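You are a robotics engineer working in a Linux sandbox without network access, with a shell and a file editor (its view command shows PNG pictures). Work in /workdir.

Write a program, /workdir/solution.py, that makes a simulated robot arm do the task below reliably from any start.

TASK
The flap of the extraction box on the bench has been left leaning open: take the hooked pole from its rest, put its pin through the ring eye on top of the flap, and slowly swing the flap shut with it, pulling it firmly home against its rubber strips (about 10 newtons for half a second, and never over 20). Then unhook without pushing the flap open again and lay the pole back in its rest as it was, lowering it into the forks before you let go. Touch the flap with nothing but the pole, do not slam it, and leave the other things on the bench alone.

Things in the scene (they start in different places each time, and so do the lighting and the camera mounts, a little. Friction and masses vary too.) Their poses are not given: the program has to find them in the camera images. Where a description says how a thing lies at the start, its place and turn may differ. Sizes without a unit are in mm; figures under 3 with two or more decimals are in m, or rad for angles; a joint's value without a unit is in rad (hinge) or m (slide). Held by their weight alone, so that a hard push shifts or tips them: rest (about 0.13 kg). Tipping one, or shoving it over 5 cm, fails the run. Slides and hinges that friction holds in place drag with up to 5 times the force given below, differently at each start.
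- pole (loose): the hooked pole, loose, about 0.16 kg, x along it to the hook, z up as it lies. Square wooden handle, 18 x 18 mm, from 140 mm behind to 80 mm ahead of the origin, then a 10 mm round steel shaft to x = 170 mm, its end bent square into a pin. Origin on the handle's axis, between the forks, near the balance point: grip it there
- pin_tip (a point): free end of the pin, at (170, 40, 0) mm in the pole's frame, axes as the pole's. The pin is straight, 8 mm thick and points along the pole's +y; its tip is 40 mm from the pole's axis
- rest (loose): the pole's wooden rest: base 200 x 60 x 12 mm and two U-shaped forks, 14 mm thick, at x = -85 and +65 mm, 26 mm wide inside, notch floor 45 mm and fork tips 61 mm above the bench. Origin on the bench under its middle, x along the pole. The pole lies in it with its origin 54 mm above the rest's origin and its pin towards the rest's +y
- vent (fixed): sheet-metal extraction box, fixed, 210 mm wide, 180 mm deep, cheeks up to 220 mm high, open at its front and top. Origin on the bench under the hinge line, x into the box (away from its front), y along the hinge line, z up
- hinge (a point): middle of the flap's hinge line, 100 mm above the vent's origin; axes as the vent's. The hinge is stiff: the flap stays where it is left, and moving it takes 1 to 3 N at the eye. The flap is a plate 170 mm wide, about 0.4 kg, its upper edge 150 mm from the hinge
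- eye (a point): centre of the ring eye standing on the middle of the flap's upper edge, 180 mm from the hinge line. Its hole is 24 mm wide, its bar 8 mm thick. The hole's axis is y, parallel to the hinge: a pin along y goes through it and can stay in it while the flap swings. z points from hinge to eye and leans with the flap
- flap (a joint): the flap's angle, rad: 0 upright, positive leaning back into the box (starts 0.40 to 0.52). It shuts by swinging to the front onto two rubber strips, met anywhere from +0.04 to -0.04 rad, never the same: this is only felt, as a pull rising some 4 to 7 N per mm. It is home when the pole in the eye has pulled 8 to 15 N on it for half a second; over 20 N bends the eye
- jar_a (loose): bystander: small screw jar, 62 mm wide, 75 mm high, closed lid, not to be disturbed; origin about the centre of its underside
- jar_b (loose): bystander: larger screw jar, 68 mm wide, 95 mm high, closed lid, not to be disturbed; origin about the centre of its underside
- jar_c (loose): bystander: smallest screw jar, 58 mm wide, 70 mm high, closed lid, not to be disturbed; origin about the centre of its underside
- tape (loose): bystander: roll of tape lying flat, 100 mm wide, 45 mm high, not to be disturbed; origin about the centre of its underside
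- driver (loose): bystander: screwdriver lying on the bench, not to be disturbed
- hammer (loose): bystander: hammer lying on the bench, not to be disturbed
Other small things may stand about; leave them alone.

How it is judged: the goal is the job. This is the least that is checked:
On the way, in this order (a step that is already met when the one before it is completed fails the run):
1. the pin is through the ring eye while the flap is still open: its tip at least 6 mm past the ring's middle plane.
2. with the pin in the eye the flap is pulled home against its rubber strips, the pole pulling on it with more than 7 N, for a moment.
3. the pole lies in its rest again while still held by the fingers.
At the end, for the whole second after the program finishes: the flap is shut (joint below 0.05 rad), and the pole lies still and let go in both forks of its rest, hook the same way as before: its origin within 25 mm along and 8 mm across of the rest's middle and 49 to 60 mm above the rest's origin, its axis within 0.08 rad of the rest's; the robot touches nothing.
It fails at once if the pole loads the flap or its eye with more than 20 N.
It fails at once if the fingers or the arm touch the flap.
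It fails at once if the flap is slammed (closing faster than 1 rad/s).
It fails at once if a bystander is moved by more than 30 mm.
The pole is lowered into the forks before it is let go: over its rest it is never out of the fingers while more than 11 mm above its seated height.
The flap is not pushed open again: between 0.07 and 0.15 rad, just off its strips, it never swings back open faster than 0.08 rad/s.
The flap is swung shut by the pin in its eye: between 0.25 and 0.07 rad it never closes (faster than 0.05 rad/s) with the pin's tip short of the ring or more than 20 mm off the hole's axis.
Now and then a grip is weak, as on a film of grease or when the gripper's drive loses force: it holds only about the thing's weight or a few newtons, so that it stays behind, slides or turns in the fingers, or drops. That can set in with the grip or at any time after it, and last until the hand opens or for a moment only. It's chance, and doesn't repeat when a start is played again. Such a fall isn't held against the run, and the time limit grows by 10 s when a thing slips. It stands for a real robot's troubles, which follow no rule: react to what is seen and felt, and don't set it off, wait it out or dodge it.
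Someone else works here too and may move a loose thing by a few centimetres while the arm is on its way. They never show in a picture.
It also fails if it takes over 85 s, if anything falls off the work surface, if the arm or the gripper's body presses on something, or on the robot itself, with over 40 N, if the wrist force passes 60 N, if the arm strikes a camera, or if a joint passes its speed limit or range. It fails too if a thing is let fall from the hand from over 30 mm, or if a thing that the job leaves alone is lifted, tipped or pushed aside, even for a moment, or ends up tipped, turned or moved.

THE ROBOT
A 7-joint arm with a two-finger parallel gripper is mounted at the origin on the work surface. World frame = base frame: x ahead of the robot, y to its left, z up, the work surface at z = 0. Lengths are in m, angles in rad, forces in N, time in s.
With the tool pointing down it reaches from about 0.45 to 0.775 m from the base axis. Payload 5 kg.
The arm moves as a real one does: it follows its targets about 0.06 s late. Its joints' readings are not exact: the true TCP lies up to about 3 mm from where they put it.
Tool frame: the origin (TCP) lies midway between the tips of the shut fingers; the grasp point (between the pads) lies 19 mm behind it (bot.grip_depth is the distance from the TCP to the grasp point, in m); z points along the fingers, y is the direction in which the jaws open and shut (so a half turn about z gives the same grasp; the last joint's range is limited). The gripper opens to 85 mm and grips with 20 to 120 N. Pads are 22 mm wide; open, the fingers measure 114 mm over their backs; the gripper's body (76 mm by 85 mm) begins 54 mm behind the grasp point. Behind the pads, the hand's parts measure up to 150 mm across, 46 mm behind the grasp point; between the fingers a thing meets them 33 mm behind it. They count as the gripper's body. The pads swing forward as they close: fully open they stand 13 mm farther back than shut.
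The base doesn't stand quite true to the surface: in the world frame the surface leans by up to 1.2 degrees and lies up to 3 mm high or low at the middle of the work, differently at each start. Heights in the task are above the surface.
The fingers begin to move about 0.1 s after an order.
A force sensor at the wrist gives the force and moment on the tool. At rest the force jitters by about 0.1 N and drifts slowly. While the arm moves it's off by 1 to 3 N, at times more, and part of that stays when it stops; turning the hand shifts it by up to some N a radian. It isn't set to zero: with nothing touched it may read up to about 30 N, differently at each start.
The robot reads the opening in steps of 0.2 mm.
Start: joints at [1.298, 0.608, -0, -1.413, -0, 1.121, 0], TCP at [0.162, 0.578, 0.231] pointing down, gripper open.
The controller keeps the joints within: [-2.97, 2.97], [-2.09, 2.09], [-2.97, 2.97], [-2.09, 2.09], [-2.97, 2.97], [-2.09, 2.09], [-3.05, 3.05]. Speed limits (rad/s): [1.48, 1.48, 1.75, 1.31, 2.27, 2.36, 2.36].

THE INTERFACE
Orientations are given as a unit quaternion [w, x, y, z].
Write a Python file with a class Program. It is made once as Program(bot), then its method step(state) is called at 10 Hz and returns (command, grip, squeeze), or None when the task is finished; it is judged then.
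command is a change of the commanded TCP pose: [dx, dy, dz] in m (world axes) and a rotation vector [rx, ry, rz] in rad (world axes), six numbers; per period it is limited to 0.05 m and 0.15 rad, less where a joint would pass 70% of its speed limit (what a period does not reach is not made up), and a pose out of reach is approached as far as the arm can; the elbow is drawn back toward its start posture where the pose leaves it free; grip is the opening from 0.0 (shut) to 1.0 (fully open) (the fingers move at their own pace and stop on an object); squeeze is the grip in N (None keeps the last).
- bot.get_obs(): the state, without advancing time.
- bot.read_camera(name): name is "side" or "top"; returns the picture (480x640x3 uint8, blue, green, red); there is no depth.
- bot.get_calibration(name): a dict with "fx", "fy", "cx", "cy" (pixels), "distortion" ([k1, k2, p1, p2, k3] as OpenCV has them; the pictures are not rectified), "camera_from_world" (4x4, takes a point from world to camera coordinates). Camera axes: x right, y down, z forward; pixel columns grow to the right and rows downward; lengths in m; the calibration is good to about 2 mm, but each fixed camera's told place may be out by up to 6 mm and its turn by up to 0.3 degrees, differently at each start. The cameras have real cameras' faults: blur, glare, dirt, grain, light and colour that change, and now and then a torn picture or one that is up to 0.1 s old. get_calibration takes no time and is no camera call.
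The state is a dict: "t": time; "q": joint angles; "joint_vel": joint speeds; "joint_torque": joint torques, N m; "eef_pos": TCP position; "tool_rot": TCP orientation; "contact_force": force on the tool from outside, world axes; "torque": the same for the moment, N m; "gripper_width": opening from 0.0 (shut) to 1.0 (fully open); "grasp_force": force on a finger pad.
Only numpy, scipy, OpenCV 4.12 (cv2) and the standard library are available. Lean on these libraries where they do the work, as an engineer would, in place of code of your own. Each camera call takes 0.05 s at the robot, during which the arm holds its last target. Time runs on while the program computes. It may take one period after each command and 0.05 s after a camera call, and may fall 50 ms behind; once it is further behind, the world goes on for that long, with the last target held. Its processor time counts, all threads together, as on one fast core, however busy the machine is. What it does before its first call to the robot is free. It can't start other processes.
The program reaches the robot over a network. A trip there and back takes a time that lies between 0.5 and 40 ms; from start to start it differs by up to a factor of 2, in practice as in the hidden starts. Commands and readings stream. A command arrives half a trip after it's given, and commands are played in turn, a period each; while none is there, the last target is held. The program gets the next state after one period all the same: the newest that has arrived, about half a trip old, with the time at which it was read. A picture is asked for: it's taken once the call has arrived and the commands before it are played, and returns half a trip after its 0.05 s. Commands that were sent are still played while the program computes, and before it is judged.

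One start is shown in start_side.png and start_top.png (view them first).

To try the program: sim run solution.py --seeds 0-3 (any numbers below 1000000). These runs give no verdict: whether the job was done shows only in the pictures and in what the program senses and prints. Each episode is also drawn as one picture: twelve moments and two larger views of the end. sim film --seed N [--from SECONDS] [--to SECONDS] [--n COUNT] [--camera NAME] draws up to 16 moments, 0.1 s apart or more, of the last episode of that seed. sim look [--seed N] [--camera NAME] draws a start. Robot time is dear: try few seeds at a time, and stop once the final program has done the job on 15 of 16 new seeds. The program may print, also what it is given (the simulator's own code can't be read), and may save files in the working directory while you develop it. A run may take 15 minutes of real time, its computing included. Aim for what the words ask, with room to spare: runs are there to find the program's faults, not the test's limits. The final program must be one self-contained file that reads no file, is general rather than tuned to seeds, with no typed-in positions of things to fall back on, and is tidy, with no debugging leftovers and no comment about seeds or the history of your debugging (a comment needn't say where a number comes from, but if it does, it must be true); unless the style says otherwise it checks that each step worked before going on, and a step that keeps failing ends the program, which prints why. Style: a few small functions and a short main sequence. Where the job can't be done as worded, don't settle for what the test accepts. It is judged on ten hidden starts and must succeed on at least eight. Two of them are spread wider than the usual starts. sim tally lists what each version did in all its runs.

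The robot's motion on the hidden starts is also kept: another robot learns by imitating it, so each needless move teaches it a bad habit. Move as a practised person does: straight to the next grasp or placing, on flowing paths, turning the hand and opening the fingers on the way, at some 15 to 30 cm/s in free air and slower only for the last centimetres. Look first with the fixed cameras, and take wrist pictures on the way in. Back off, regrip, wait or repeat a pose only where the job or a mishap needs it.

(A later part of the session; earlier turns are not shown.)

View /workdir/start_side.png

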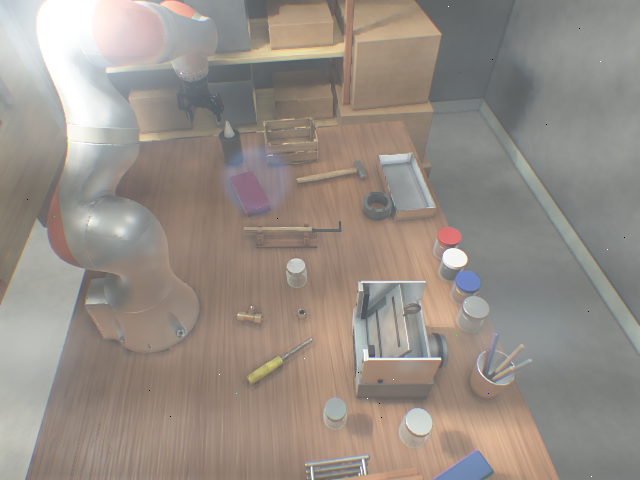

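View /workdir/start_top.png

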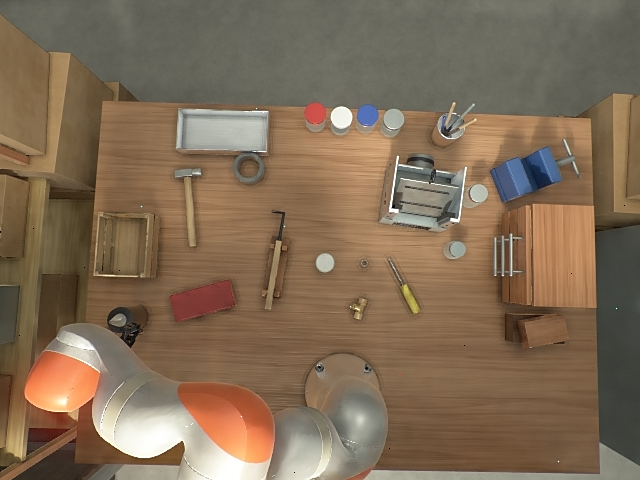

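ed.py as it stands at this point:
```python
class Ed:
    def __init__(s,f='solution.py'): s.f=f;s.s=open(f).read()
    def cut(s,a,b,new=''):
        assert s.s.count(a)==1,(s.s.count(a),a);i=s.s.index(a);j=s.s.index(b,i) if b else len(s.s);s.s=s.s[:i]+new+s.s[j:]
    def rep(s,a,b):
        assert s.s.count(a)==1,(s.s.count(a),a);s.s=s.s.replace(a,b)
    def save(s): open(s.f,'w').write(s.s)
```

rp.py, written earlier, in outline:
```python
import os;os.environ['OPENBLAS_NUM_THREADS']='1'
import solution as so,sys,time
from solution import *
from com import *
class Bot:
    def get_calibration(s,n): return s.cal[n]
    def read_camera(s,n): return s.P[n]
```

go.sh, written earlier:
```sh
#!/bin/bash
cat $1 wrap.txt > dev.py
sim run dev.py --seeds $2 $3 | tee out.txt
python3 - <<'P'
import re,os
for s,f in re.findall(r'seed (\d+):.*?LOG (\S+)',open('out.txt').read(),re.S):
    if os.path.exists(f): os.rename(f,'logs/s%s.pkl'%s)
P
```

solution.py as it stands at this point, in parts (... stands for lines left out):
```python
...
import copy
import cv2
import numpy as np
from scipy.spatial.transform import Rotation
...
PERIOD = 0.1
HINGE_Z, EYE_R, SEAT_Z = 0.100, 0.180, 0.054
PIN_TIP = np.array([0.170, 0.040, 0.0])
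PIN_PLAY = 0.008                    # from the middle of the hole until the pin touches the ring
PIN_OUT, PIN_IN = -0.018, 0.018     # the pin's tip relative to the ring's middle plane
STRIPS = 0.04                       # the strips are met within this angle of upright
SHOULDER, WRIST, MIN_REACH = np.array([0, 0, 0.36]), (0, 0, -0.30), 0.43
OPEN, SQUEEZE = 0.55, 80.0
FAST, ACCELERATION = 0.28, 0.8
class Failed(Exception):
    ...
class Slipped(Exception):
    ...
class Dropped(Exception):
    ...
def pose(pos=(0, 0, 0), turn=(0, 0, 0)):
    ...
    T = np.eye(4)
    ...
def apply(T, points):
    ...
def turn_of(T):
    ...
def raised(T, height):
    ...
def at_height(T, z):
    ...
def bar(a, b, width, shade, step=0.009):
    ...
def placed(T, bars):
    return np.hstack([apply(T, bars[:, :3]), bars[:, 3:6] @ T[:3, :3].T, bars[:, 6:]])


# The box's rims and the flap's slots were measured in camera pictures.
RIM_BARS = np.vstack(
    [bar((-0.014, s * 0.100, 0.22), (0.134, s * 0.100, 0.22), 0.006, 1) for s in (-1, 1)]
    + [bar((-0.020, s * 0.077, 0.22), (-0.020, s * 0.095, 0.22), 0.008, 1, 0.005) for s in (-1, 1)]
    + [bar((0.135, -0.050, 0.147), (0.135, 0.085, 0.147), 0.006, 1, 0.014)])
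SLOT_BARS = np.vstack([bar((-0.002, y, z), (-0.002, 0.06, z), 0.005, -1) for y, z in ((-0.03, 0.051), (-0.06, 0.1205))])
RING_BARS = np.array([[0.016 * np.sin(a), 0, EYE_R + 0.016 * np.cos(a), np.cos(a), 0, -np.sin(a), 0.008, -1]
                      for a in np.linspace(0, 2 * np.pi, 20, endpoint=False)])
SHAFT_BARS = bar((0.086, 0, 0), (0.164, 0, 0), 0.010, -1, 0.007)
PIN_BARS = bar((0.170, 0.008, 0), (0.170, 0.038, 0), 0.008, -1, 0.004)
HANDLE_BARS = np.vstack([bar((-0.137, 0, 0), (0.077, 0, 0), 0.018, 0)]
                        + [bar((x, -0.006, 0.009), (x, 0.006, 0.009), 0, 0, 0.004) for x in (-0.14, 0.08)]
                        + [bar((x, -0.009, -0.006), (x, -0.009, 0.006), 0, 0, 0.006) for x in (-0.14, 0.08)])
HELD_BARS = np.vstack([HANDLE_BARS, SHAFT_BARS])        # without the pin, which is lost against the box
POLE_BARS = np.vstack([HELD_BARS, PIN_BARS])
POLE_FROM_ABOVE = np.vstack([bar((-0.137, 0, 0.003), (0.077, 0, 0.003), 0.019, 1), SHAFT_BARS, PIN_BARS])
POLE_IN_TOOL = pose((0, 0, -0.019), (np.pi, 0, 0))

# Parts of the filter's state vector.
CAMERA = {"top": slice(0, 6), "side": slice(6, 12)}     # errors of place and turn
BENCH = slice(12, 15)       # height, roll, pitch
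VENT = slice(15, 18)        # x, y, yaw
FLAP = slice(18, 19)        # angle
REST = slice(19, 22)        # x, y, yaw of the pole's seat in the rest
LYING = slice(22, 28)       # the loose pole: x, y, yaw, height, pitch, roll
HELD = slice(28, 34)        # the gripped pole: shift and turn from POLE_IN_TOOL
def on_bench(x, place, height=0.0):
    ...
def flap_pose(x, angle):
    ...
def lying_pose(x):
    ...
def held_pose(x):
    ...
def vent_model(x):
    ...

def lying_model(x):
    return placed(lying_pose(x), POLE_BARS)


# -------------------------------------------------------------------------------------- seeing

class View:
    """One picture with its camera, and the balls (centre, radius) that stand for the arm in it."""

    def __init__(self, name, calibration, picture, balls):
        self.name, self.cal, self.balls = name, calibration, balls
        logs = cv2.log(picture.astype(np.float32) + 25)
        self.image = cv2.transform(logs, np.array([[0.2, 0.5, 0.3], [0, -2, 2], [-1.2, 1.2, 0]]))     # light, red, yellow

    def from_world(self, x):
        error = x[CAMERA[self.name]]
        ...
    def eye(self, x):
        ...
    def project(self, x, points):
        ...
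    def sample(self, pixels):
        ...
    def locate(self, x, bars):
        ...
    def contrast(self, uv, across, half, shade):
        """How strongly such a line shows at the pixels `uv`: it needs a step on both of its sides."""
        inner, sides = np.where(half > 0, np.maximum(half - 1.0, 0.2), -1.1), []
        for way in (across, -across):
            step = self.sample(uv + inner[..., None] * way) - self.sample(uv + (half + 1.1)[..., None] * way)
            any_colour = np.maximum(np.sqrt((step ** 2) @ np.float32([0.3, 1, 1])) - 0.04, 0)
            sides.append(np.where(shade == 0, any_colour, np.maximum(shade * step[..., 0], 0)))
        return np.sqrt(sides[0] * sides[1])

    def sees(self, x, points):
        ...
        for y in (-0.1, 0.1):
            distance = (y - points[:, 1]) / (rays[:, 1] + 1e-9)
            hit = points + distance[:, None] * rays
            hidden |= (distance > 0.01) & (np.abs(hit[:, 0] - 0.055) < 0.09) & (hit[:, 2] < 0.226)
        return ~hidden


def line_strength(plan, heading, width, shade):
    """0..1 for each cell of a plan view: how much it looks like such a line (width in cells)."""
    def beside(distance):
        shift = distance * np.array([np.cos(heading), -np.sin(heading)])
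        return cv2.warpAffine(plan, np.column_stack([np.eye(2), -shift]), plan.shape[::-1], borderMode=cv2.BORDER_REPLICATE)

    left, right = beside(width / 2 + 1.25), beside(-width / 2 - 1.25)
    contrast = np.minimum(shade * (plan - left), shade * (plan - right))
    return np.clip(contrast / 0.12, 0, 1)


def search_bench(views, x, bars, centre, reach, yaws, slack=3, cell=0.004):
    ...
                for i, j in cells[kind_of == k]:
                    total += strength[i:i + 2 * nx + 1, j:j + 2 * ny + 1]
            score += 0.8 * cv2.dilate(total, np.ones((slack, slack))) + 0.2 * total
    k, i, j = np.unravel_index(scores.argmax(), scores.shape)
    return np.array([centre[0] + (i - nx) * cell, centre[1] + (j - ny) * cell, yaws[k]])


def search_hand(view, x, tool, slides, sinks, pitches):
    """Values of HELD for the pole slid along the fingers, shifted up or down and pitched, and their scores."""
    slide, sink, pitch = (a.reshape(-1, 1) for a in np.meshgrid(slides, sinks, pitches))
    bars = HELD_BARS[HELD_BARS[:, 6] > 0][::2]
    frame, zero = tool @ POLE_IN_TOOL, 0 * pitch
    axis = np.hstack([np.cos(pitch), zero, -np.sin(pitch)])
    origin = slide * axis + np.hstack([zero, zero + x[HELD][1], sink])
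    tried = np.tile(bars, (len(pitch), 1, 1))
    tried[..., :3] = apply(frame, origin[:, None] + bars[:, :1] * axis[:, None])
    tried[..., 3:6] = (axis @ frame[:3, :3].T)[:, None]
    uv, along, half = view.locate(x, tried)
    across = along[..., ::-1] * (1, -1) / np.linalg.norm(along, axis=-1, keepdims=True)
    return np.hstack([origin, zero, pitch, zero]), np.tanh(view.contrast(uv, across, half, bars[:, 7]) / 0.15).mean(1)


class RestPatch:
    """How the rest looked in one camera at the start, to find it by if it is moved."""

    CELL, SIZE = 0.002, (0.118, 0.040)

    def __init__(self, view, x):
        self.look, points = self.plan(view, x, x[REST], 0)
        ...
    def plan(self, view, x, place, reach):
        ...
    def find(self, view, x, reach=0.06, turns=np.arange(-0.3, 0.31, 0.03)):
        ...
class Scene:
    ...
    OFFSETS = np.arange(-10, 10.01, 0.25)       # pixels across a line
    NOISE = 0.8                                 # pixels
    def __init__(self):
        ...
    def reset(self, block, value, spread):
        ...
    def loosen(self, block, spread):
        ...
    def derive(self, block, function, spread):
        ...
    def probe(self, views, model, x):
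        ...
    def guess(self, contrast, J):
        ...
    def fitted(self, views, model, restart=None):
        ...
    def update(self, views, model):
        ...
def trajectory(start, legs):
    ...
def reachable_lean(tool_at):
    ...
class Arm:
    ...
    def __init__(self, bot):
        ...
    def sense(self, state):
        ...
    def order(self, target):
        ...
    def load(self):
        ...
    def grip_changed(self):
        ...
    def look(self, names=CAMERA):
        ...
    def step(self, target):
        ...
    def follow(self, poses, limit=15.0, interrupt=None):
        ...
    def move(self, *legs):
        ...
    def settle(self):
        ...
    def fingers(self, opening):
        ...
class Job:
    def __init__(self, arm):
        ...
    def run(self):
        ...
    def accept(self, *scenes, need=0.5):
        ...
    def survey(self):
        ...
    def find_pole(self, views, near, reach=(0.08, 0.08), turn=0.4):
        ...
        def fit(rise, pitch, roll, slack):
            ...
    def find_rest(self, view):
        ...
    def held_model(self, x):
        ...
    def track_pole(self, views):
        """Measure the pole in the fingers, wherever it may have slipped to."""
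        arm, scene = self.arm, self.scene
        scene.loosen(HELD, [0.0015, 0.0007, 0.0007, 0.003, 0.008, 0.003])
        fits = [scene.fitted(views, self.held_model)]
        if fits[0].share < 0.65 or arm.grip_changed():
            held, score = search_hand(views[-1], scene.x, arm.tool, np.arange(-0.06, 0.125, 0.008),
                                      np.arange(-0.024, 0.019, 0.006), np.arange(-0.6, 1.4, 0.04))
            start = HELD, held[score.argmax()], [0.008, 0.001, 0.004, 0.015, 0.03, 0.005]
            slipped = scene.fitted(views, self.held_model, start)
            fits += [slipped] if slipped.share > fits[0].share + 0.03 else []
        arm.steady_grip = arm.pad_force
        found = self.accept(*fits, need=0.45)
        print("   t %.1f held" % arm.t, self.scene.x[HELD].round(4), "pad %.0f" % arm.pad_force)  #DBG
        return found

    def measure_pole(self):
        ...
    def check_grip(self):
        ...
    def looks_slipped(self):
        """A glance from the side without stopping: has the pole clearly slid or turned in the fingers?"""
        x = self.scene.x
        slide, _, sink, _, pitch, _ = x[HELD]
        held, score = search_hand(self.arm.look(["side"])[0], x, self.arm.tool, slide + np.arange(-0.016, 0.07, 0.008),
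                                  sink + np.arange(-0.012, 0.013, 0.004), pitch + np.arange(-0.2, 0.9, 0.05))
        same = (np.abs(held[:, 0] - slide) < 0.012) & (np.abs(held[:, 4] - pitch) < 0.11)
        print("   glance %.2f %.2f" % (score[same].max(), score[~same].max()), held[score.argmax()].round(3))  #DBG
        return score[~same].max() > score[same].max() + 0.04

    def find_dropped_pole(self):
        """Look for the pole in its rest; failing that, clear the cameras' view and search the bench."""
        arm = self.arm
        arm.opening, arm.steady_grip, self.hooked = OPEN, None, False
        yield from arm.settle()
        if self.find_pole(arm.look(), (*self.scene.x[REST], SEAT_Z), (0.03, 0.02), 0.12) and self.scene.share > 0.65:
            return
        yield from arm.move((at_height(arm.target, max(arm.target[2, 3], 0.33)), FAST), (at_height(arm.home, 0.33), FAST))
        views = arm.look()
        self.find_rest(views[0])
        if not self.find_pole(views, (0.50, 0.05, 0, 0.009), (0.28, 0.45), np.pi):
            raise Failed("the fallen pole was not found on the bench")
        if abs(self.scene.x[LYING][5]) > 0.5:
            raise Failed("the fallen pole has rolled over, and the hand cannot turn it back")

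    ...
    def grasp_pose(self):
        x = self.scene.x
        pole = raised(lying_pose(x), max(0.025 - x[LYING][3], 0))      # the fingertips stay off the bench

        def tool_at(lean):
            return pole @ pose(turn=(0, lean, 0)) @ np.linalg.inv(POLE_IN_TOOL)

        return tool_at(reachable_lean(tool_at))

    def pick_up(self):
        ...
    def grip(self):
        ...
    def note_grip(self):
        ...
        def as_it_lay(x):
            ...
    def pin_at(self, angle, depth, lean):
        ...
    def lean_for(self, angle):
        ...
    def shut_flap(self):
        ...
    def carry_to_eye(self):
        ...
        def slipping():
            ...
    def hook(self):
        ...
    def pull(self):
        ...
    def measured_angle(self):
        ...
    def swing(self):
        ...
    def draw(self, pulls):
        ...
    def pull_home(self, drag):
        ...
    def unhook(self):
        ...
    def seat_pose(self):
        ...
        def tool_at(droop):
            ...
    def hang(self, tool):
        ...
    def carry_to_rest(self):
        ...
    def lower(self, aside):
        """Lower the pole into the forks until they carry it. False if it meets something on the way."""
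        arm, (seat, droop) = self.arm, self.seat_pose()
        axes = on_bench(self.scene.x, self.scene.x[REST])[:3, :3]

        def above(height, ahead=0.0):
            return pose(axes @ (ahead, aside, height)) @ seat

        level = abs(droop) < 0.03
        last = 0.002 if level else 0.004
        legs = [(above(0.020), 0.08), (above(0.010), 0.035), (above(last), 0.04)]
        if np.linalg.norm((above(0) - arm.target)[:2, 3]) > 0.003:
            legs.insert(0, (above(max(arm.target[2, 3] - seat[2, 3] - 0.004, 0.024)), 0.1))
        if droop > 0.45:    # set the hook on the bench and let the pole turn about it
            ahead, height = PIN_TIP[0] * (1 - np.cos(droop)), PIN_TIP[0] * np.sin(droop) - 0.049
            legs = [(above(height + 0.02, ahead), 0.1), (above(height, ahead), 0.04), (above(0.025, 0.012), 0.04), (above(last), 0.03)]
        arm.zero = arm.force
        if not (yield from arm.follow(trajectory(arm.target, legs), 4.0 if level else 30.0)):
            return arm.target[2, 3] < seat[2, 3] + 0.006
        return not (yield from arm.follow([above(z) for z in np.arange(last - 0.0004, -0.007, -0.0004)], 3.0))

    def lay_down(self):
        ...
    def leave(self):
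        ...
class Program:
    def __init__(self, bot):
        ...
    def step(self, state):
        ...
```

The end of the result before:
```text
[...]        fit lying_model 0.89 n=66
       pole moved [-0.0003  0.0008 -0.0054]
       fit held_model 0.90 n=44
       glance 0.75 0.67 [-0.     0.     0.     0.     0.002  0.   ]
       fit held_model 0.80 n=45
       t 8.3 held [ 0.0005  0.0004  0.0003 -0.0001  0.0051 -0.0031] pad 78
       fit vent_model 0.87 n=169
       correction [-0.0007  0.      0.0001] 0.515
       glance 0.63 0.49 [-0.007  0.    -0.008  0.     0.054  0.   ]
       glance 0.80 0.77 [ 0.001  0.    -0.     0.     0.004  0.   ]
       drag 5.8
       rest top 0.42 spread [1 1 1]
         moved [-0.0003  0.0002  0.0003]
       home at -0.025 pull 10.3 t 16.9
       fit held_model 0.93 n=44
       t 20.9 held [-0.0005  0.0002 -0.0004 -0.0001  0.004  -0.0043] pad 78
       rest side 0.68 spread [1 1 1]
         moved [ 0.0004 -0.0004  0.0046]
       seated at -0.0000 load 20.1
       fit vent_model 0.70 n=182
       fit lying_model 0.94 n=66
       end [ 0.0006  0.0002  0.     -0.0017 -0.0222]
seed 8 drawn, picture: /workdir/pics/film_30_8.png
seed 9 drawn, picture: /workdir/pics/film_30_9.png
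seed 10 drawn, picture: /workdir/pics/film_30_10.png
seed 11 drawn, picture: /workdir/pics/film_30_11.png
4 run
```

```bash
cd /workdir; python3 - <<'E'
from ed import Ed
e=Ed()
e.cut('def search_hand','class RestPatch','''def score_in_hand(view, x, tool, slides, sinks, pitches):
    """Values of HELD for the pole slid along its axis, shifted up or down and pitched, and their scores."""
    slide, sink, pitch = (a.ravel() for a in np.meshgrid(slides, sinks, pitches))
    held = np.column_stack([slide * np.cos(pitch), 0 * slide + x[HELD][1], sink - slide * np.sin(pitch),
                            0 * pitch, pitch, 0 * pitch])
    bars = np.array([placed(tool @ POLE_IN_TOOL @ pose(h[:3], h[3:]), HELD_BARS) for h in held])
    uv, along, half = view.locate(x, bars)
    across = along[..., ::-1] * (1, -1) / np.linalg.norm(along, axis=-1, keepdims=True)
    return held, np.tanh(view.contrast(uv, across, half, HELD_BARS[:, 7]) / 0.15).mean(1)


def search_hand(view, x, tool):
    """The best value of HELD by a wide search: first for the line the pole lies on, then along that line."""
    held, score = score_in_hand(view, x, tool, [0], np.arange(-0.026, 0.019, 0.004), np.arange(-0.5, 1.3, 0.025))
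    _, _, sink, _, pitch, _ = held[score.argmax()]
    held, score = score_in_hand(view, x, tool, np.arange(-0.06, 0.12, 0.003), sink + np.array([-0.002, 0.002]), [pitch])
    return held[score.argmax()]


''')
e.cut('            held, score = search_hand(views[-1]','            slipped =','''            start = HELD, search_hand(views[-1], scene.x, arm.tool), [0.005, 0.001, 0.004, 0.015, 0.03, 0.005]
''')
e.cut('''        x = self.scene.x
        slide, _, sink''','    def find_dropped','''        x = self.scene.x
        change = search_hand(self.arm.look(["side"])[0], x, self.arm.tool) - x[HELD]
        print("   glance", change.round(3))  #DBG
        return abs(change[0]) > 0.012 or abs(change[4]) > 0.1

''')
e.rep('np.arange(last - 0.0004, -0.007, -0.0004)','np.arange(last - 0.0003, -0.007, -0.0003)')
e.rep('last = 0.002 if level','last = 0.0015 if level')
e.save()
E
cat > t4.py <<'E'
from rp import *
del so.__dict__['print'];so.__dict__['print']=lambda *a:None
for s in sys.argv[1:]:
  R=log(s);b=Bot();b.cal=R[0][3];arm=None;o=''
  for i,(st,r,P,_) in enumerate(R):
    if not P: continue
    b.P={n:im for _,n,im in P};b.get_obs=lambda:st
    if i==0: arm=Arm(b);J=Job(arm);J.survey();continue
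    arm.sense(st)
    if st['grasp_force']>5 and 'side' in b.P:
        t=time.time();h=search_hand(arm.look(['side'])[0],J.scene.x,arm.tool);o+=' %.0fs:(%.0f %.0f %.0f)'%(st['t'],h[0]*1e3,h[2]*1e3,h[4]*1e3);dt=time.time()-t
  print(s,o,'%.3f'%dt)
E
python3 t4.py 0 1 4 5 6 7 8 9 10 11
```

```text
0  4s:(-3 0 0) 8s:(0 0 0) 10s:(3 0 0) 19s:(0 0 0) 23s:(0 0 0) 0.040
1  5s:(0 4 0) 8s:(-3 4 0) 10s:(-3 4 0) 20s:(0 4 0) 24s:(0 0 0) 0.042
4  5s:(3 -0 25) 5s:(15 -10 -125) 8s:(-3 0 0) 11s:(-27 -5 -25) 15s:(0 0 25) 20s:(-3 -16 -125) 0.036
5  5s:(0 0 -25) 5s:(0 4 0) 8s:(0 -4 0) 10s:(0 0 0) 12s:(0 0 0) 16s:(0 -4 -25) 17s:(0 4 0) 20s:(-3 -8 125) 22s:(-3 -4 125) 26s:(0 0 -25) 26s:(0 4 0) 29s:(-6 -4 50) 32s:(-3 -4 50) 35s:(3 4 50) 36s:(3 8 75) 36s:(3 4 75) 0.054
6  5s:(1 17 1200) 6s:(13 -21 1225) 8s:(-3 4 0) 10s:(-3 4 25) 14s:(-3 4 25) 18s:(-3 0 25) 0.038
7  5s:(3 0 -25) 5s:(0 4 -25) 8s:(3 -4 25) 11s:(3 -0 50) 17s:(3 0 0) 21s:(3 0 -25) 0.038
8  5s:(0 0 -50) 5s:(0 0 -25) 8s:(0 -4 0) 10s:(-3 -4 0) 12s:(-3 -4 25) 18s:(0 -4 0) 0.043
9  4s:(3 8 0) 5s:(3 12 0) 8s:(3 4 0) 10s:(0 4 50) 11s:(0 4 0) 18s:(0 4 0) 0.047
10  4s:(-3 8 0) 5s:(0 8 0) 9s:(0 8 0) 11s:(-3 8 25) 12s:(-3 4 0) 21s:(0 4 0) 0.038
11  5s:(0 0 25) 5s:(-3 0 25) 8s:(0 0 25) 11s:(3 -4 75) 12s:(0 0 0) 21s:(-3 0 0) 0.039
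```

```bash
cd /workdir; python3 - <<'E'
from ed import Ed
e=Ed()
e.rep('''# light, red, yellow
''','''# light, red, yellow
        self.image[..., 1:] = cv2.GaussianBlur(self.image[..., 1:], (0, 0), 0.7)
        self.grain = max(0.04, 1.5 * np.median(colour_step(self.image[:-4:4, ::4] - self.image[2:-2:4, ::4])))
''')
e.rep('np.sqrt((step ** 2) @ np.float32([0.3, 1, 1])) - 0.04','colour_step(step) - self.grain')
e.rep('class View:','''def colour_step(difference):
    return np.sqrt(difference ** 2 @ np.float32([0.3, 1, 1]))


class View:''')
e.rep('''    return held, np.tanh(view.contrast(uv, across, half, HELD_BARS[:, 7]) / 0.15).mean(1)''','''    support = np.tanh(view.contrast(uv, across, half, HELD_BARS[:, 7]) / 0.15)
    clear = ~view.behind_box(x, bars[..., :3].reshape(-1, 3)).reshape(support.shape)
    return held, (support * clear).sum(1) / (clear.sum(1) + 5)''')
e.cut('    def sees(','def line_strength','''    def rays(self, x, points):
        rays = self.eye(x) - points
        return rays / np.linalg.norm(rays, axis=1)[:, None]

    def behind_box(self, x, points):
        to_vent = np.linalg.inv(on_bench(x, x[VENT]))
        points, rays = apply(to_vent, points), self.rays(x, points) @ to_vent[:3, :3].T
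        hidden = np.zeros(len(points), bool)
        for cheek in (-0.1, 0.1):
            distance = (cheek - points[:, 1]) / (rays[:, 1] + 1e-9)
            hit = points + distance[:, None] * rays
            hidden |= (distance > 0.01) & (np.abs(hit[:, 0] - 0.055) < 0.09) & (hit[:, 2] < 0.226)
        return hidden

    def sees(self, x, points):
        """Which points are hidden neither by the arm nor by the box."""
        rays, to_ball = self.rays(x, points), self.balls[:, :3] - points[:, None]
        along = np.maximum(np.einsum("pbk,pk->pb", to_ball, rays), 0)
        behind_arm = (np.linalg.norm(to_ball - along[..., None] * rays[:, None], axis=2) < self.balls[:, 3]).any(1)
        return ~behind_arm & ~self.behind_box(x, points)


''')
e.rep('''    """The best value of HELD by a wide search: first''','''    """The best value of HELD, and its score, by a wide search: first''')
e.rep('''    return held[score.argmax()]
''','''    return held[score.argmax()], score.max()
''')
e.rep('scene.x, arm.tool), [0.005','scene.x, arm.tool)[0], [0.005')
e.cut('''        x = self.scene.x
        change =''','    def find_dropped','''        x, tool, view = self.scene.x, self.arm.tool, self.arm.look(["side"])[0]
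        slide, _, sink, _, pitch, _ = x[HELD]
        _, still = score_in_hand(view, x, tool, slide + np.arange(-0.009, 0.01, 0.003),
                                 sink + np.arange(-0.012, 0.013, 0.003), pitch + np.arange(-0.075, 0.08, 0.025))
        print("   glance %.2f" % still.max(), search_hand(view, x, tool))  #DBG
        return search_hand(view, x, tool)[1] > still.max() + 0.05

''')
e.rep('''        print("   glance %.2f" % still.max(), search_hand(view, x, tool))  #DBG
        return search_hand(view, x, tool)[1] > still.max() + 0.05''','''        best = search_hand(view, x, tool)
        print("   glance %.2f %.2f" % (still.max(), best[1]), best[0].round(3))  #DBG
        return best[1] > still.max() + 0.05''')
e.save()
E
cat > t4.py <<'E'
from rp import *
import builtins
print=builtins.print
for s in sys.argv[1:]:
  R=log(s);b=Bot();b.cal=R[0][3];arm=None;o=''
  for i,(st,r,P,_) in enumerate(R):
    if not P: continue
    b.P={n:im for _,n,im in P};b.get_obs=lambda:st
    if i==0: arm=Arm(b);J=Job(arm);J.survey();o='%.2f'%J.scene.share;continue
    arm.sense(st)
    if st['grasp_force']>5 and 'side' in b.P:
        J.scene.x[HELD]=0
        t=time.time();a=J.looks_slipped();dt=time.time()-t;h,sc=search_hand(arm.look(['side'])[0],J.scene.x,arm.tool)
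        J.scene.x[HELD][0]=-.02;a2=J.looks_slipped()
        o+=' %.0fs:%d%d(%.0f %.0f %.0f)'%(st['t'],a,a2,h[0]*1e3,h[2]*1e3,h[4]*1e3)
  print(s,o,'%.3f'%dt)
E
python3 t4.py 0 1 4 5 6 7 8 9 10 11
```

```text
0 0.81 4s:01(0 0 0) 8s:01(0 0 0) 10s:01(3 0 0) 19s:01(0 0 0) 23s:01(-3 0 0) 0.111
1 0.89 5s:01(0 4 0) 8s:01(-3 4 0) 10s:01(-3 4 0) 20s:01(0 4 0) 24s:01(-3 4 0) 0.113
4 0.72 5s:00(0 0 0) 5s:01(0 4 0) 8s:00(-3 -4 0) 11s:01(-3 0 25) 15s:01(0 0 25) 20s:01(0 -4 0) 0.104
5 0.93 5s:01(0 0 -25) 5s:01(-3 4 0) 8s:01(0 0 0) 10s:01(0 -4 0) 12s:01(0 0 0) 16s:01(0 0 -25) 17s:01(0 4 0) 20s:11(0 -4 125) 22s:11(-3 -4 125) 26s:01(0 0 0) 26s:01(0 4 0) 29s:01(0 -12 -175) 32s:01(-3 -4 50) 35s:01(3 4 50) 36s:01(3 8 75) 36s:01(6 4 75) 0.108
6 0.88 5s:01(0 4 25) 6s:01(-3 4 50) 8s:01(-3 4 0) 10s:01(-3 4 0) 14s:01(-3 4 25) 18s:01(-3 0 25) 0.112
7 0.92 5s:01(0 -4 -25) 5s:01(0 4 -25) 8s:01(3 -4 25) 11s:01(3 -0 50) 17s:01(3 0 0) 21s:01(3 0 -25) 0.110
8 0.95 5s:01(0 -4 0) 5s:01(0 0 -25) 8s:01(0 -4 0) 10s:01(-3 -4 25) 12s:01(-3 -4 25) 18s:01(0 -4 0) 0.065
9 0.77 4s:01(3 8 0) 5s:01(3 12 0) 8s:01(0 4 25) 10s:01(0 4 50) 11s:01(0 4 0) 18s:01(0 4 0) 0.101
10 0.75 4s:01(-3 8 0) 5s:01(0 8 0) 9s:01(0 8 0) 11s:00(-3 4 75) 12s:01(0 8 0) 21s:01(-3 4 0) 0.105
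11 0.87 5s:01(0 0 25) 5s:01(-3 0 25) 8s:01(0 4 25) 11s:01(3 -4 75) 12s:01(-3 -4 0) 21s:01(-3 0 0) 0.112
```

```bash
cd /workdir; python3 - <<'E'
from ed import Ed
e=Ed()
e.rep('''HELD_BARS = np.vstack([HANDLE_BARS, SHAFT_BARS])        # without the pin, which is lost against the box
''','''HELD_BARS = np.vstack([HANDLE_BARS, SHAFT_BARS])        # without the pin, which is lost against the box
SPARSE_BARS = HELD_BARS[::2]
''')
e.rep('''    bars = np.array([placed(tool @ POLE_IN_TOOL @ pose(h[:3], h[3:]), HELD_BARS) for h in held])
''','''    frame = tool @ POLE_IN_TOOL
    turns = (frame[:3, :3] @ Rotation.from_rotvec(held[:, 3:]).as_matrix()).transpose(0, 2, 1)
    bars = np.tile(SPARSE_BARS, (len(held), 1, 1))
    bars[..., :3] = bars[..., :3] @ turns + apply(frame, held[:, None, :3])
    bars[..., 3:6] = bars[..., 3:6] @ turns
''')
e.rep('half, HELD_BARS[:, 7])','half, SPARSE_BARS[:, 7])')
e.rep('clear.sum(1) + 5','clear.sum(1) + 3')
e.rep('np.arange(-0.5, 1.3, 0.025)','np.arange(-0.4, 1.3, 0.03)')
e.cut('            start = HELD, search_hand','        arm.steady_grip = arm.pad_force\n        found','''            for held, turn in ((scene.x[HELD], 0.06), (search_hand(views[-1], scene.x, arm.tool)[0], 0.03)):
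                slipped = scene.fitted(views, self.held_model, (HELD, held, [0.005, 0.001, 0.004, 0.015, turn, 0.005]))
                fits += [slipped] if slipped.share > fits[0].share + 0.03 else []
''')
e.save()
E
python3 t4.py 4 5 6 10; ./go.sh solution.py 12-23 > /dev/null; cat > sm.sh <<'E'
grep -v -e LOG -e 'printed:' -e 'spread' out.txt | sed -e 's/peaks.*limit): //' -e 's/   fit \(.\)[a-z_]* \([0-9.]*\) n=[0-9]*/\1\2/' -e 's/of it while the program computed/cpu/' | tr -s ' ' | tr '\n' '|' | sed -e 's/|seed/\n\nseed/g'; echo
E
bash sm.sh
```

```text
4 0.72 5s:00(3 -4 -10) 5s:01(0 4 -10) 8s:01(-3 -4 -10) 11s:01(0 0 20) 15s:01(0 -4 -10) 20s:00(0 -4 -10) 0.033
5 0.93 5s:01(3 0 -10) 5s:01(0 4 -10) 8s:01(0 -4 20) 10s:00(0 -4 20) 12s:01(0 0 -10) 16s:01(3 -4 -40) 17s:01(0 4 -10) 20s:11(-3 -8 140) 22s:11(-3 -4 110) 26s:01(9 0 -10) 26s:01(0 4 20) 29s:11(0 -12 -190) 32s:01(-3 -4 50) 35s:01(3 4 50) 36s:01(3 8 80) 36s:01(6 4 80) 0.033
6 0.88 5s:01(0 4 20) 6s:01(0 8 -10) 8s:01(-3 4 20) 10s:01(-3 4 20) 14s:01(0 0 20) 18s:01(-3 8 -40) 0.026
10 0.75 4s:01(-3 8 -10) 5s:01(0 8 20) 9s:01(0 8 -10) 11s:00(-3 8 -10) 12s:01(0 8 20) 21s:01(-3 4 20) 0.026
seed 12: ran (23.0 s, 0.57 s cpu)| {'wrist_N': 12.17, 'joint_speed': 0.38}| v0.92| l0.82| l0.75| pole moved [-0.0001 0.0002 0.0003]| h0.73| glance 0.52 0.45 [ 0.003 0.001 0.004 -0. -0.01 -0. ]| h0.62| h0.63| h0.63| t 8.3 held [ 0.0004 0.0015 -0.0006 0. 0.0053 -0.0019] pad 78| v0.91| correction [-0.0004 -0.0007 0.0012] 0.504| glance 0.37 0.34 [ 0. 0.001 0.004 -0. -0.04 -0. ]| glance 0.40 0.39 [ 0.003 0.001 -0. 0. 0.02 0. ]| drag 3.2| moved [-0. 0.0002 0.0016]| home at -0.013 pull 10.3 t 15.2| h0.74| t 19.1 held [ 0.0006 0.0014 -0.0007 0. 0.0058 -0.0036] pad 78| moved [ 0.0003 -0.0001 0.004 ]| seated at 0.0002 load 10.6| v0.78| l0.75| end [-0. -0.0009 -0. 0.0038 -0.0101]

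seed 13: ran (25.27 s, 0.51 s cpu)| {'wrist_N': 11.26, 'joint_speed': 0.33}| v0.85| l0.87| l0.83| pole moved [-0.0004 0.0008 -0.0049]| h0.79| glance 0.77 0.77 [-0.003 0.001 0.004 0. 0.02 0. ]| h0.83| t 8.1 held [ 0.0002 0.0007 -0.0004 -0.0003 0.0138 -0.0065] pad 78| v0.85| correction [0.0003 0.0002 0.0007] 0.509| glance 0.68 0.65 [ 0. 0.001 -0. 0. 0.05 0. ]| glance 0.60 0.57 [0. 0.001 0. 0. 0.02 0. ]| drag 6.7| moved [ 0.0011 0.0009 -0.0103]| home at -0.025 pull 10.5 t 17.6| h0.86| t 21.4 held [ 0.0008 0.0007 0. -0.0003 0.0132 -0.0061] pad 78| seated at 0.0002 load 5.2| v0.78| l0.85| end [ 0.0004 0.0005 -0. -0.0058 -0.0248]

seed 14: ran (26.07 s, 0.48 s cpu)| {'wrist_N': 23.71, 'joint_speed': 0.41}| v0.90| l0.92| l0.86| pole moved [-0.0002 0.0004 -0.0014]| h0.81| glance 0.66 0.62 [ 0. 0.001 0.004 -0. -0.01 -0. ]| h0.40| h0.46| h0.28| t 8.3 held [ 0.0014 0.0013 -0.0041 0.0006 0.0645 0.0004] pad 78| v0.86| correction [-0.0006 -0.0014 0.0049] 0.452| h0.43| h0.57| h0.57| t 9.9 held [ 0.0014 0.0005 -0.0008 0.0002 -0.0208 -0.002 ] pad 78| v0.86| correction [-0.0013 0.0012 -0.0041] 0.452| glance 0.47 0.48 [ 0. 0.001 -0. 0. 0.11 0. ]| glance 0.44 0.45 [0. 0.001 0.004 0. 0.11 0. ]| drag 6.4| moved [0.0003 0.0001 0.0002]| home at 0.006 pull 10.5 t 17.6| h0.83| t 21.9 held [ 0.001 0.0005 0. 0.0001 -0.0003 -0.0035] pad 78| moved [-0.0004 -0.0005 -0.0066]| seated at -0.0002 load 21.2| v0.81| l0.92| end [-0.0007 -0.0002 -0. -0.0012 0.0129]

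seed 15: ran (23.92 s, 0.63 s cpu)| {'wrist_N': 18.76, 'joint_speed': 0.37}| v0.91| l0.75| l0.67| l0.66| l0.66| pole moved [-0. 0.0007 0.0021]| h0.55| glance 0.30 0.37 [ 0. 0. -0. 0. 1.04 0. ]| h0.46| h0.45| h0.43| t 5.4 held [ 0.0002 0.0006 -0.0002 -0. 0.0011 0.0001] pad 78| h0.62| h0.62| h0.62| t 8.4 held [-0. 0.0003 0.0001 -0.0001 -0.0012 0.0016] pad 78| v0.89| correction [ 0.0002 0. -0.0001] 0.451| glance 0.46 0.45 [ 0.003 0. 0. -0. -0.01 -0. ]| glance 0.51 0.52 [0. 0. 0. 0. 0.02 0. ]| drag 6.3| moved [ 0.0003 -0.0001 -0.0034]| home at -0.003 pull 10.5 t 16.3| h0.49| h0.50| h0.47| t 19.9 held [-0. 0.0001 -0.0002 -0.0001 0.0009 0.0009] pad 78| moved [-0.0003 -0.0005 0.0028]| seated at 0.0000 load 16.2| v0.77| l0.68| l0.67| l0.67| end [ 0. -0.0007 -0. -0.0034 0.0072]

seed 16: ran (22.75 s, 0.53 s cpu)| {'wrist_N': 13.77, 'joint_speed': 0.37}| v0.93| l0.92| l0.89| pole moved [-0.0005 0.0001 -0.0045]| h0.88| glance 0.58 0.56 [ 0. -0.001 0. 0. 0.02 0. ]| h0.73| t 8.1 held [-0.001 -0.0008 -0.0007 0. -0.002 0.0015] pad 78| v0.92| correction [ 0.0008 -0.0002 0.0007] 0.404| glance 0.66 0.56 [-0.003 -0.001 -0. -0. -0.01 -0. ]| glance 0.72 0.67 [ 0. -0.001 0. -0. -0.01 -0. ]| drag 5.8| moved [-0.0001 0.0001 0.0005]| home at -0.000 pull 10.4 t 15.1| h0.83| t 18.8 held [-0.0005 -0.0008 -0.0006 0. 0.0002 0.0002] pad 78| moved [-0.0001 0.0001 -0.0016]| seated at 0.0000 load 10.9| v0.77| l0.71| end [ 0.0004 -0.0041 -0. -0.0432 0.0062]

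seed 17: ran (25.39 s, 0.74 s cpu)| {'wrist_N': 10.64, 'joint_speed': 0.36}| v0.84| l0.79| l0.56| l0.55| l0.52| pole moved [ 0.0004 0.0016 -0.0111]| h0.75| glance 0.57 0.52 [ 0. 0. 0.004 -0. -0.01 -0. ]| h0.23| h0.80| h0.79| t 7.0 held [-0.0017 -0. -0.001 -0.0007 0.0976 -0.0014] pad 82| h0.50| h0.51| h0.52| t 9.5 held [-0.0013 0.0005 -0.001 -0.001 0.1011 -0.0024] pad 82| v0.84| correction [ 0. -0.0008 -0.0003] 0.492| glance 0.41 0.37 [ 0.018 0.001 -0.02 0. 0.02 0. ]| glance 0.40 0.36 [1.00e-03 1.00e-03 5.00e-03 0.00e+00 1.28e+00 0.00e+00]| drag 5.3| moved [-0.0001 0.0002 -0.0063]| home at -0.021 pull 10.2 t 17.4| h0.74| t 21.8 held [-6.000e-04 1.000e-04 -1.300e-03 -1.000e-03 1.023e-01 -2.800e-03] pad 82| seated at 0.0011 load 5.2| v0.80| l0.73| end [ 0.0011 0.0007 -0. -0.0088 -0.0036]

seed 18: ran (21.44 s, 0.65 s cpu)| {'wrist_N': 12.55, 'joint_speed': 0.37}| v0.83| l0.86| l0.76| pole moved [ 0.0006 0.0011 -0.0039]| h0.75| glance 0.61 0.57 [-0.003 0.001 0.008 0. 0.02 0. ]| h0.64| h0.63| h0.63| t 8.0 held [-0.0032 0.001 0.0002 0. 0.0028 -0.0006] pad 78| v0.89| correction [ 0.0015 -0.0011 0.0004] 0.455| glance 0.43 0.43 [-0.006 0.001 0. 0. 0.02 0. ]| glance 0.56 0.57 [-0.003 0.001 0. 0. 0.02 0. ]| drag 4.1| moved [-0.0007 0.0019 -0.0014]| home at 0.018 pull 10.5 t 14.0| h0.84| t 17.6 held [-0.0036 0.0007 0. 0.0001 0.0045 -0.0022] pad 78| moved [ 0.0007 -0.0009 -0.01 ]| seated at 0.0002 load 12.5| v0.78| l0.81| end [ 0.0028 0.0005 -0. -0.0067 0.0435]

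seed 19: ran (24.22 s, 0.38 s cpu)| {'wrist_N': 12.55, 'joint_speed': 0.32}| v0.91| l0.85| l0.76| pole moved [ 0.0005 0.0007 -0.0052]| h0.74| glance 0.53 0.52 [ 0. 0.001 0. -0. -0.01 -0. ]| h0.65| h0.67| h0.65| t 8.2 held [-0.0012 0.0018 -0.0014 0. 0.0034 0.0007] pad 78| v0.90| correction [-0.0006 -0.0022 0.0012] 0.433| glance 0.47 0.43 [0. 0.002 0. 0. 0.02 0. ]| glance 0.59 0.54 [-0.003 0.002 0. 0. 0.02 0. ]| drag 6.1| moved [-0.0001 -0. 0.0017]| home at -0.016 pull 10.5 t 16.2| h0.72| t 20.2 held [-0.0021 0.0013 -0.0019 0. 0.0032 -0.0017] pad 79| moved [ 0.0001 -0.0004 0.0013]| seated at -0.0003 load 10.7| v0.76| l0.79| end [ 0.0002 -0.0009 -0. 0.0003 -0.0224]

seed 20: ran (24.66 s, 0.48 s cpu)| {'wrist_N': 18.02, 'joint_speed': 0.33}| v0.88| l0.91| l0.79| pole moved [ 0. -0.0002 -0.002 ]| h0.80| glance 0.55 0.50 [ 0. -0. 0.004 -0. -0.01 -0. ]| h0.59| h0.59| h0.53| t 8.4 held [-0.0003 -0.0003 0.0003 0. -0.0013 -0.0001] pad 78| v0.87| correction [ 0.0001 0.0001 -0.0003] 0.486| glance 0.47 0.41 [-0.003 -0. 0. 0. 0.02 0. ]| glance 0.49 0.48 [-0.003 -0. 0. 0. 0.02 0. ]| drag 5.9| moved [0.0003 0.0003 0.0008]| home at -0.009 pull 10.5 t 16.7| h0.82| t 20.6 held [-0.0001 -0.0005 -0. -0. 0.0046 -0.0006] pad 78| moved [-0.0003 -0.0004 0.0104]| seated at -0.0002 load 17.4| v0.81| l0.86| end [ 0.0003 -0. -0. -0.0019 0.0079]

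seed 21: ran (5.19 s, 0.52 s cpu)| {'wrist_N': 2.38, 'joint_speed': 0.32}| v0.83| l0.78| l0.48| l0.34| l0.46| l0.38| l0.34| l0.35| l0.43| l0.33| l0.36| stopped: the pole could not be gripped

seed 22: ran (25.11 s, 0.53 s cpu)| {'wrist_N': 11.96, 'joint_speed': 0.35}| v0.92| l0.86| l0.87| pole moved [-0.0003 0.0013 -0.0053]| h0.88| glance 0.71 0.71 [0.003 0. 0.004 0. 0.02 0. ]| h0.61| h0.67| h0.66| t 8.8 held [ 0.0008 0.0002 -0.003 -0.0001 0.0277 -0.0033] pad 78| v0.90| correction [-0.0001 0.0006 0.0035] 0.41| glance 0.60 0.61 [-0.003 0. -0.004 0. 0.08 0. ]| glance 0.60 0.60 [0. 0. 0. 0. 0.02 0. ]| drag 6.6| moved [ 0.0005 -0.0012 0.0033]| home at -0.002 pull 10.4 t 16.6| h0.90| t 20.9 held [ 0.0012 0.0006 -0.0015 -0.0002 0.017 -0.0028] pad 79| moved [-0.0006 0.0004 -0.0037]| seated at -0.0003 load 6.4| v0.87| l0.89| end [-0.0012 0. -0.0001 -0.007 0.004 ]

seed 23: ran (23.58 s, 0.55 s cpu)| {'wrist_N': 15.73, 'joint_speed': 0.33}| v0.90| l0.91| l0.90| pole moved [-0.0003 0.0001 -0.0013]| h0.86| glance 0.66 0.65 [0. 0. 0.004 0. 0.02 0. ]| h0.64| h0.64| h0.54| t 8.4 held [ 0.0003 -0.0001 0.0001 -0. 0.0022 -0.0006] pad 78| v0.87| correction [-0.0001 0.0002 0. ] 0.48| glance 0.42 0.40 [ 0. -0. 0.016 -0. -0.01 -0. ]| glance 0.58 0.56 [ 0. -0. 0. -0. -0.01 -0. ]| drag 6.2| moved [ 0.0002 -0. -0. ]| home at 0.003 pull 10.5 t 16.0| h0.84| t 19.7 held [ 0.0005 -0.0002 0.0001 -0. 0.0035 -0.0015] pad 78| moved [ 0.0001 -0.0005 0.0019]| seated at 0.0000 load 13.5| v0.78| l0.87| end [-0.0002 0.0002 -0. -0.0059 0.0136]

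seed 12 drawn, picture: /workdir/pics/film_42_12.png

seed 13 drawn, picture: /workdir/pics/film_42_13.png

seed 14 drawn, picture: /workdir/pics/film_42_14.png

seed 15 drawn, picture: /workdir/pics/film_42_15.png

seed 16 drawn, picture: /workdir/pics/film_42_16.png

seed 17 drawn, picture: /workdir/pics/film_42_17.png

seed 18 drawn, picture: /workdir/pics/film_42_18.png

seed 19 drawn, picture: /workdir/pics/film_42_19.png

seed 20 drawn, picture: /workdir/pics/film_42_20.png

seed 21 drawn, picture: /workdir/pics/film_42_21.png

seed 22 drawn, picture: /workdir/pics/film_42_22.png

seed 23 drawn, picture: /workdir/pics/film_42_23.png|12 run|
```

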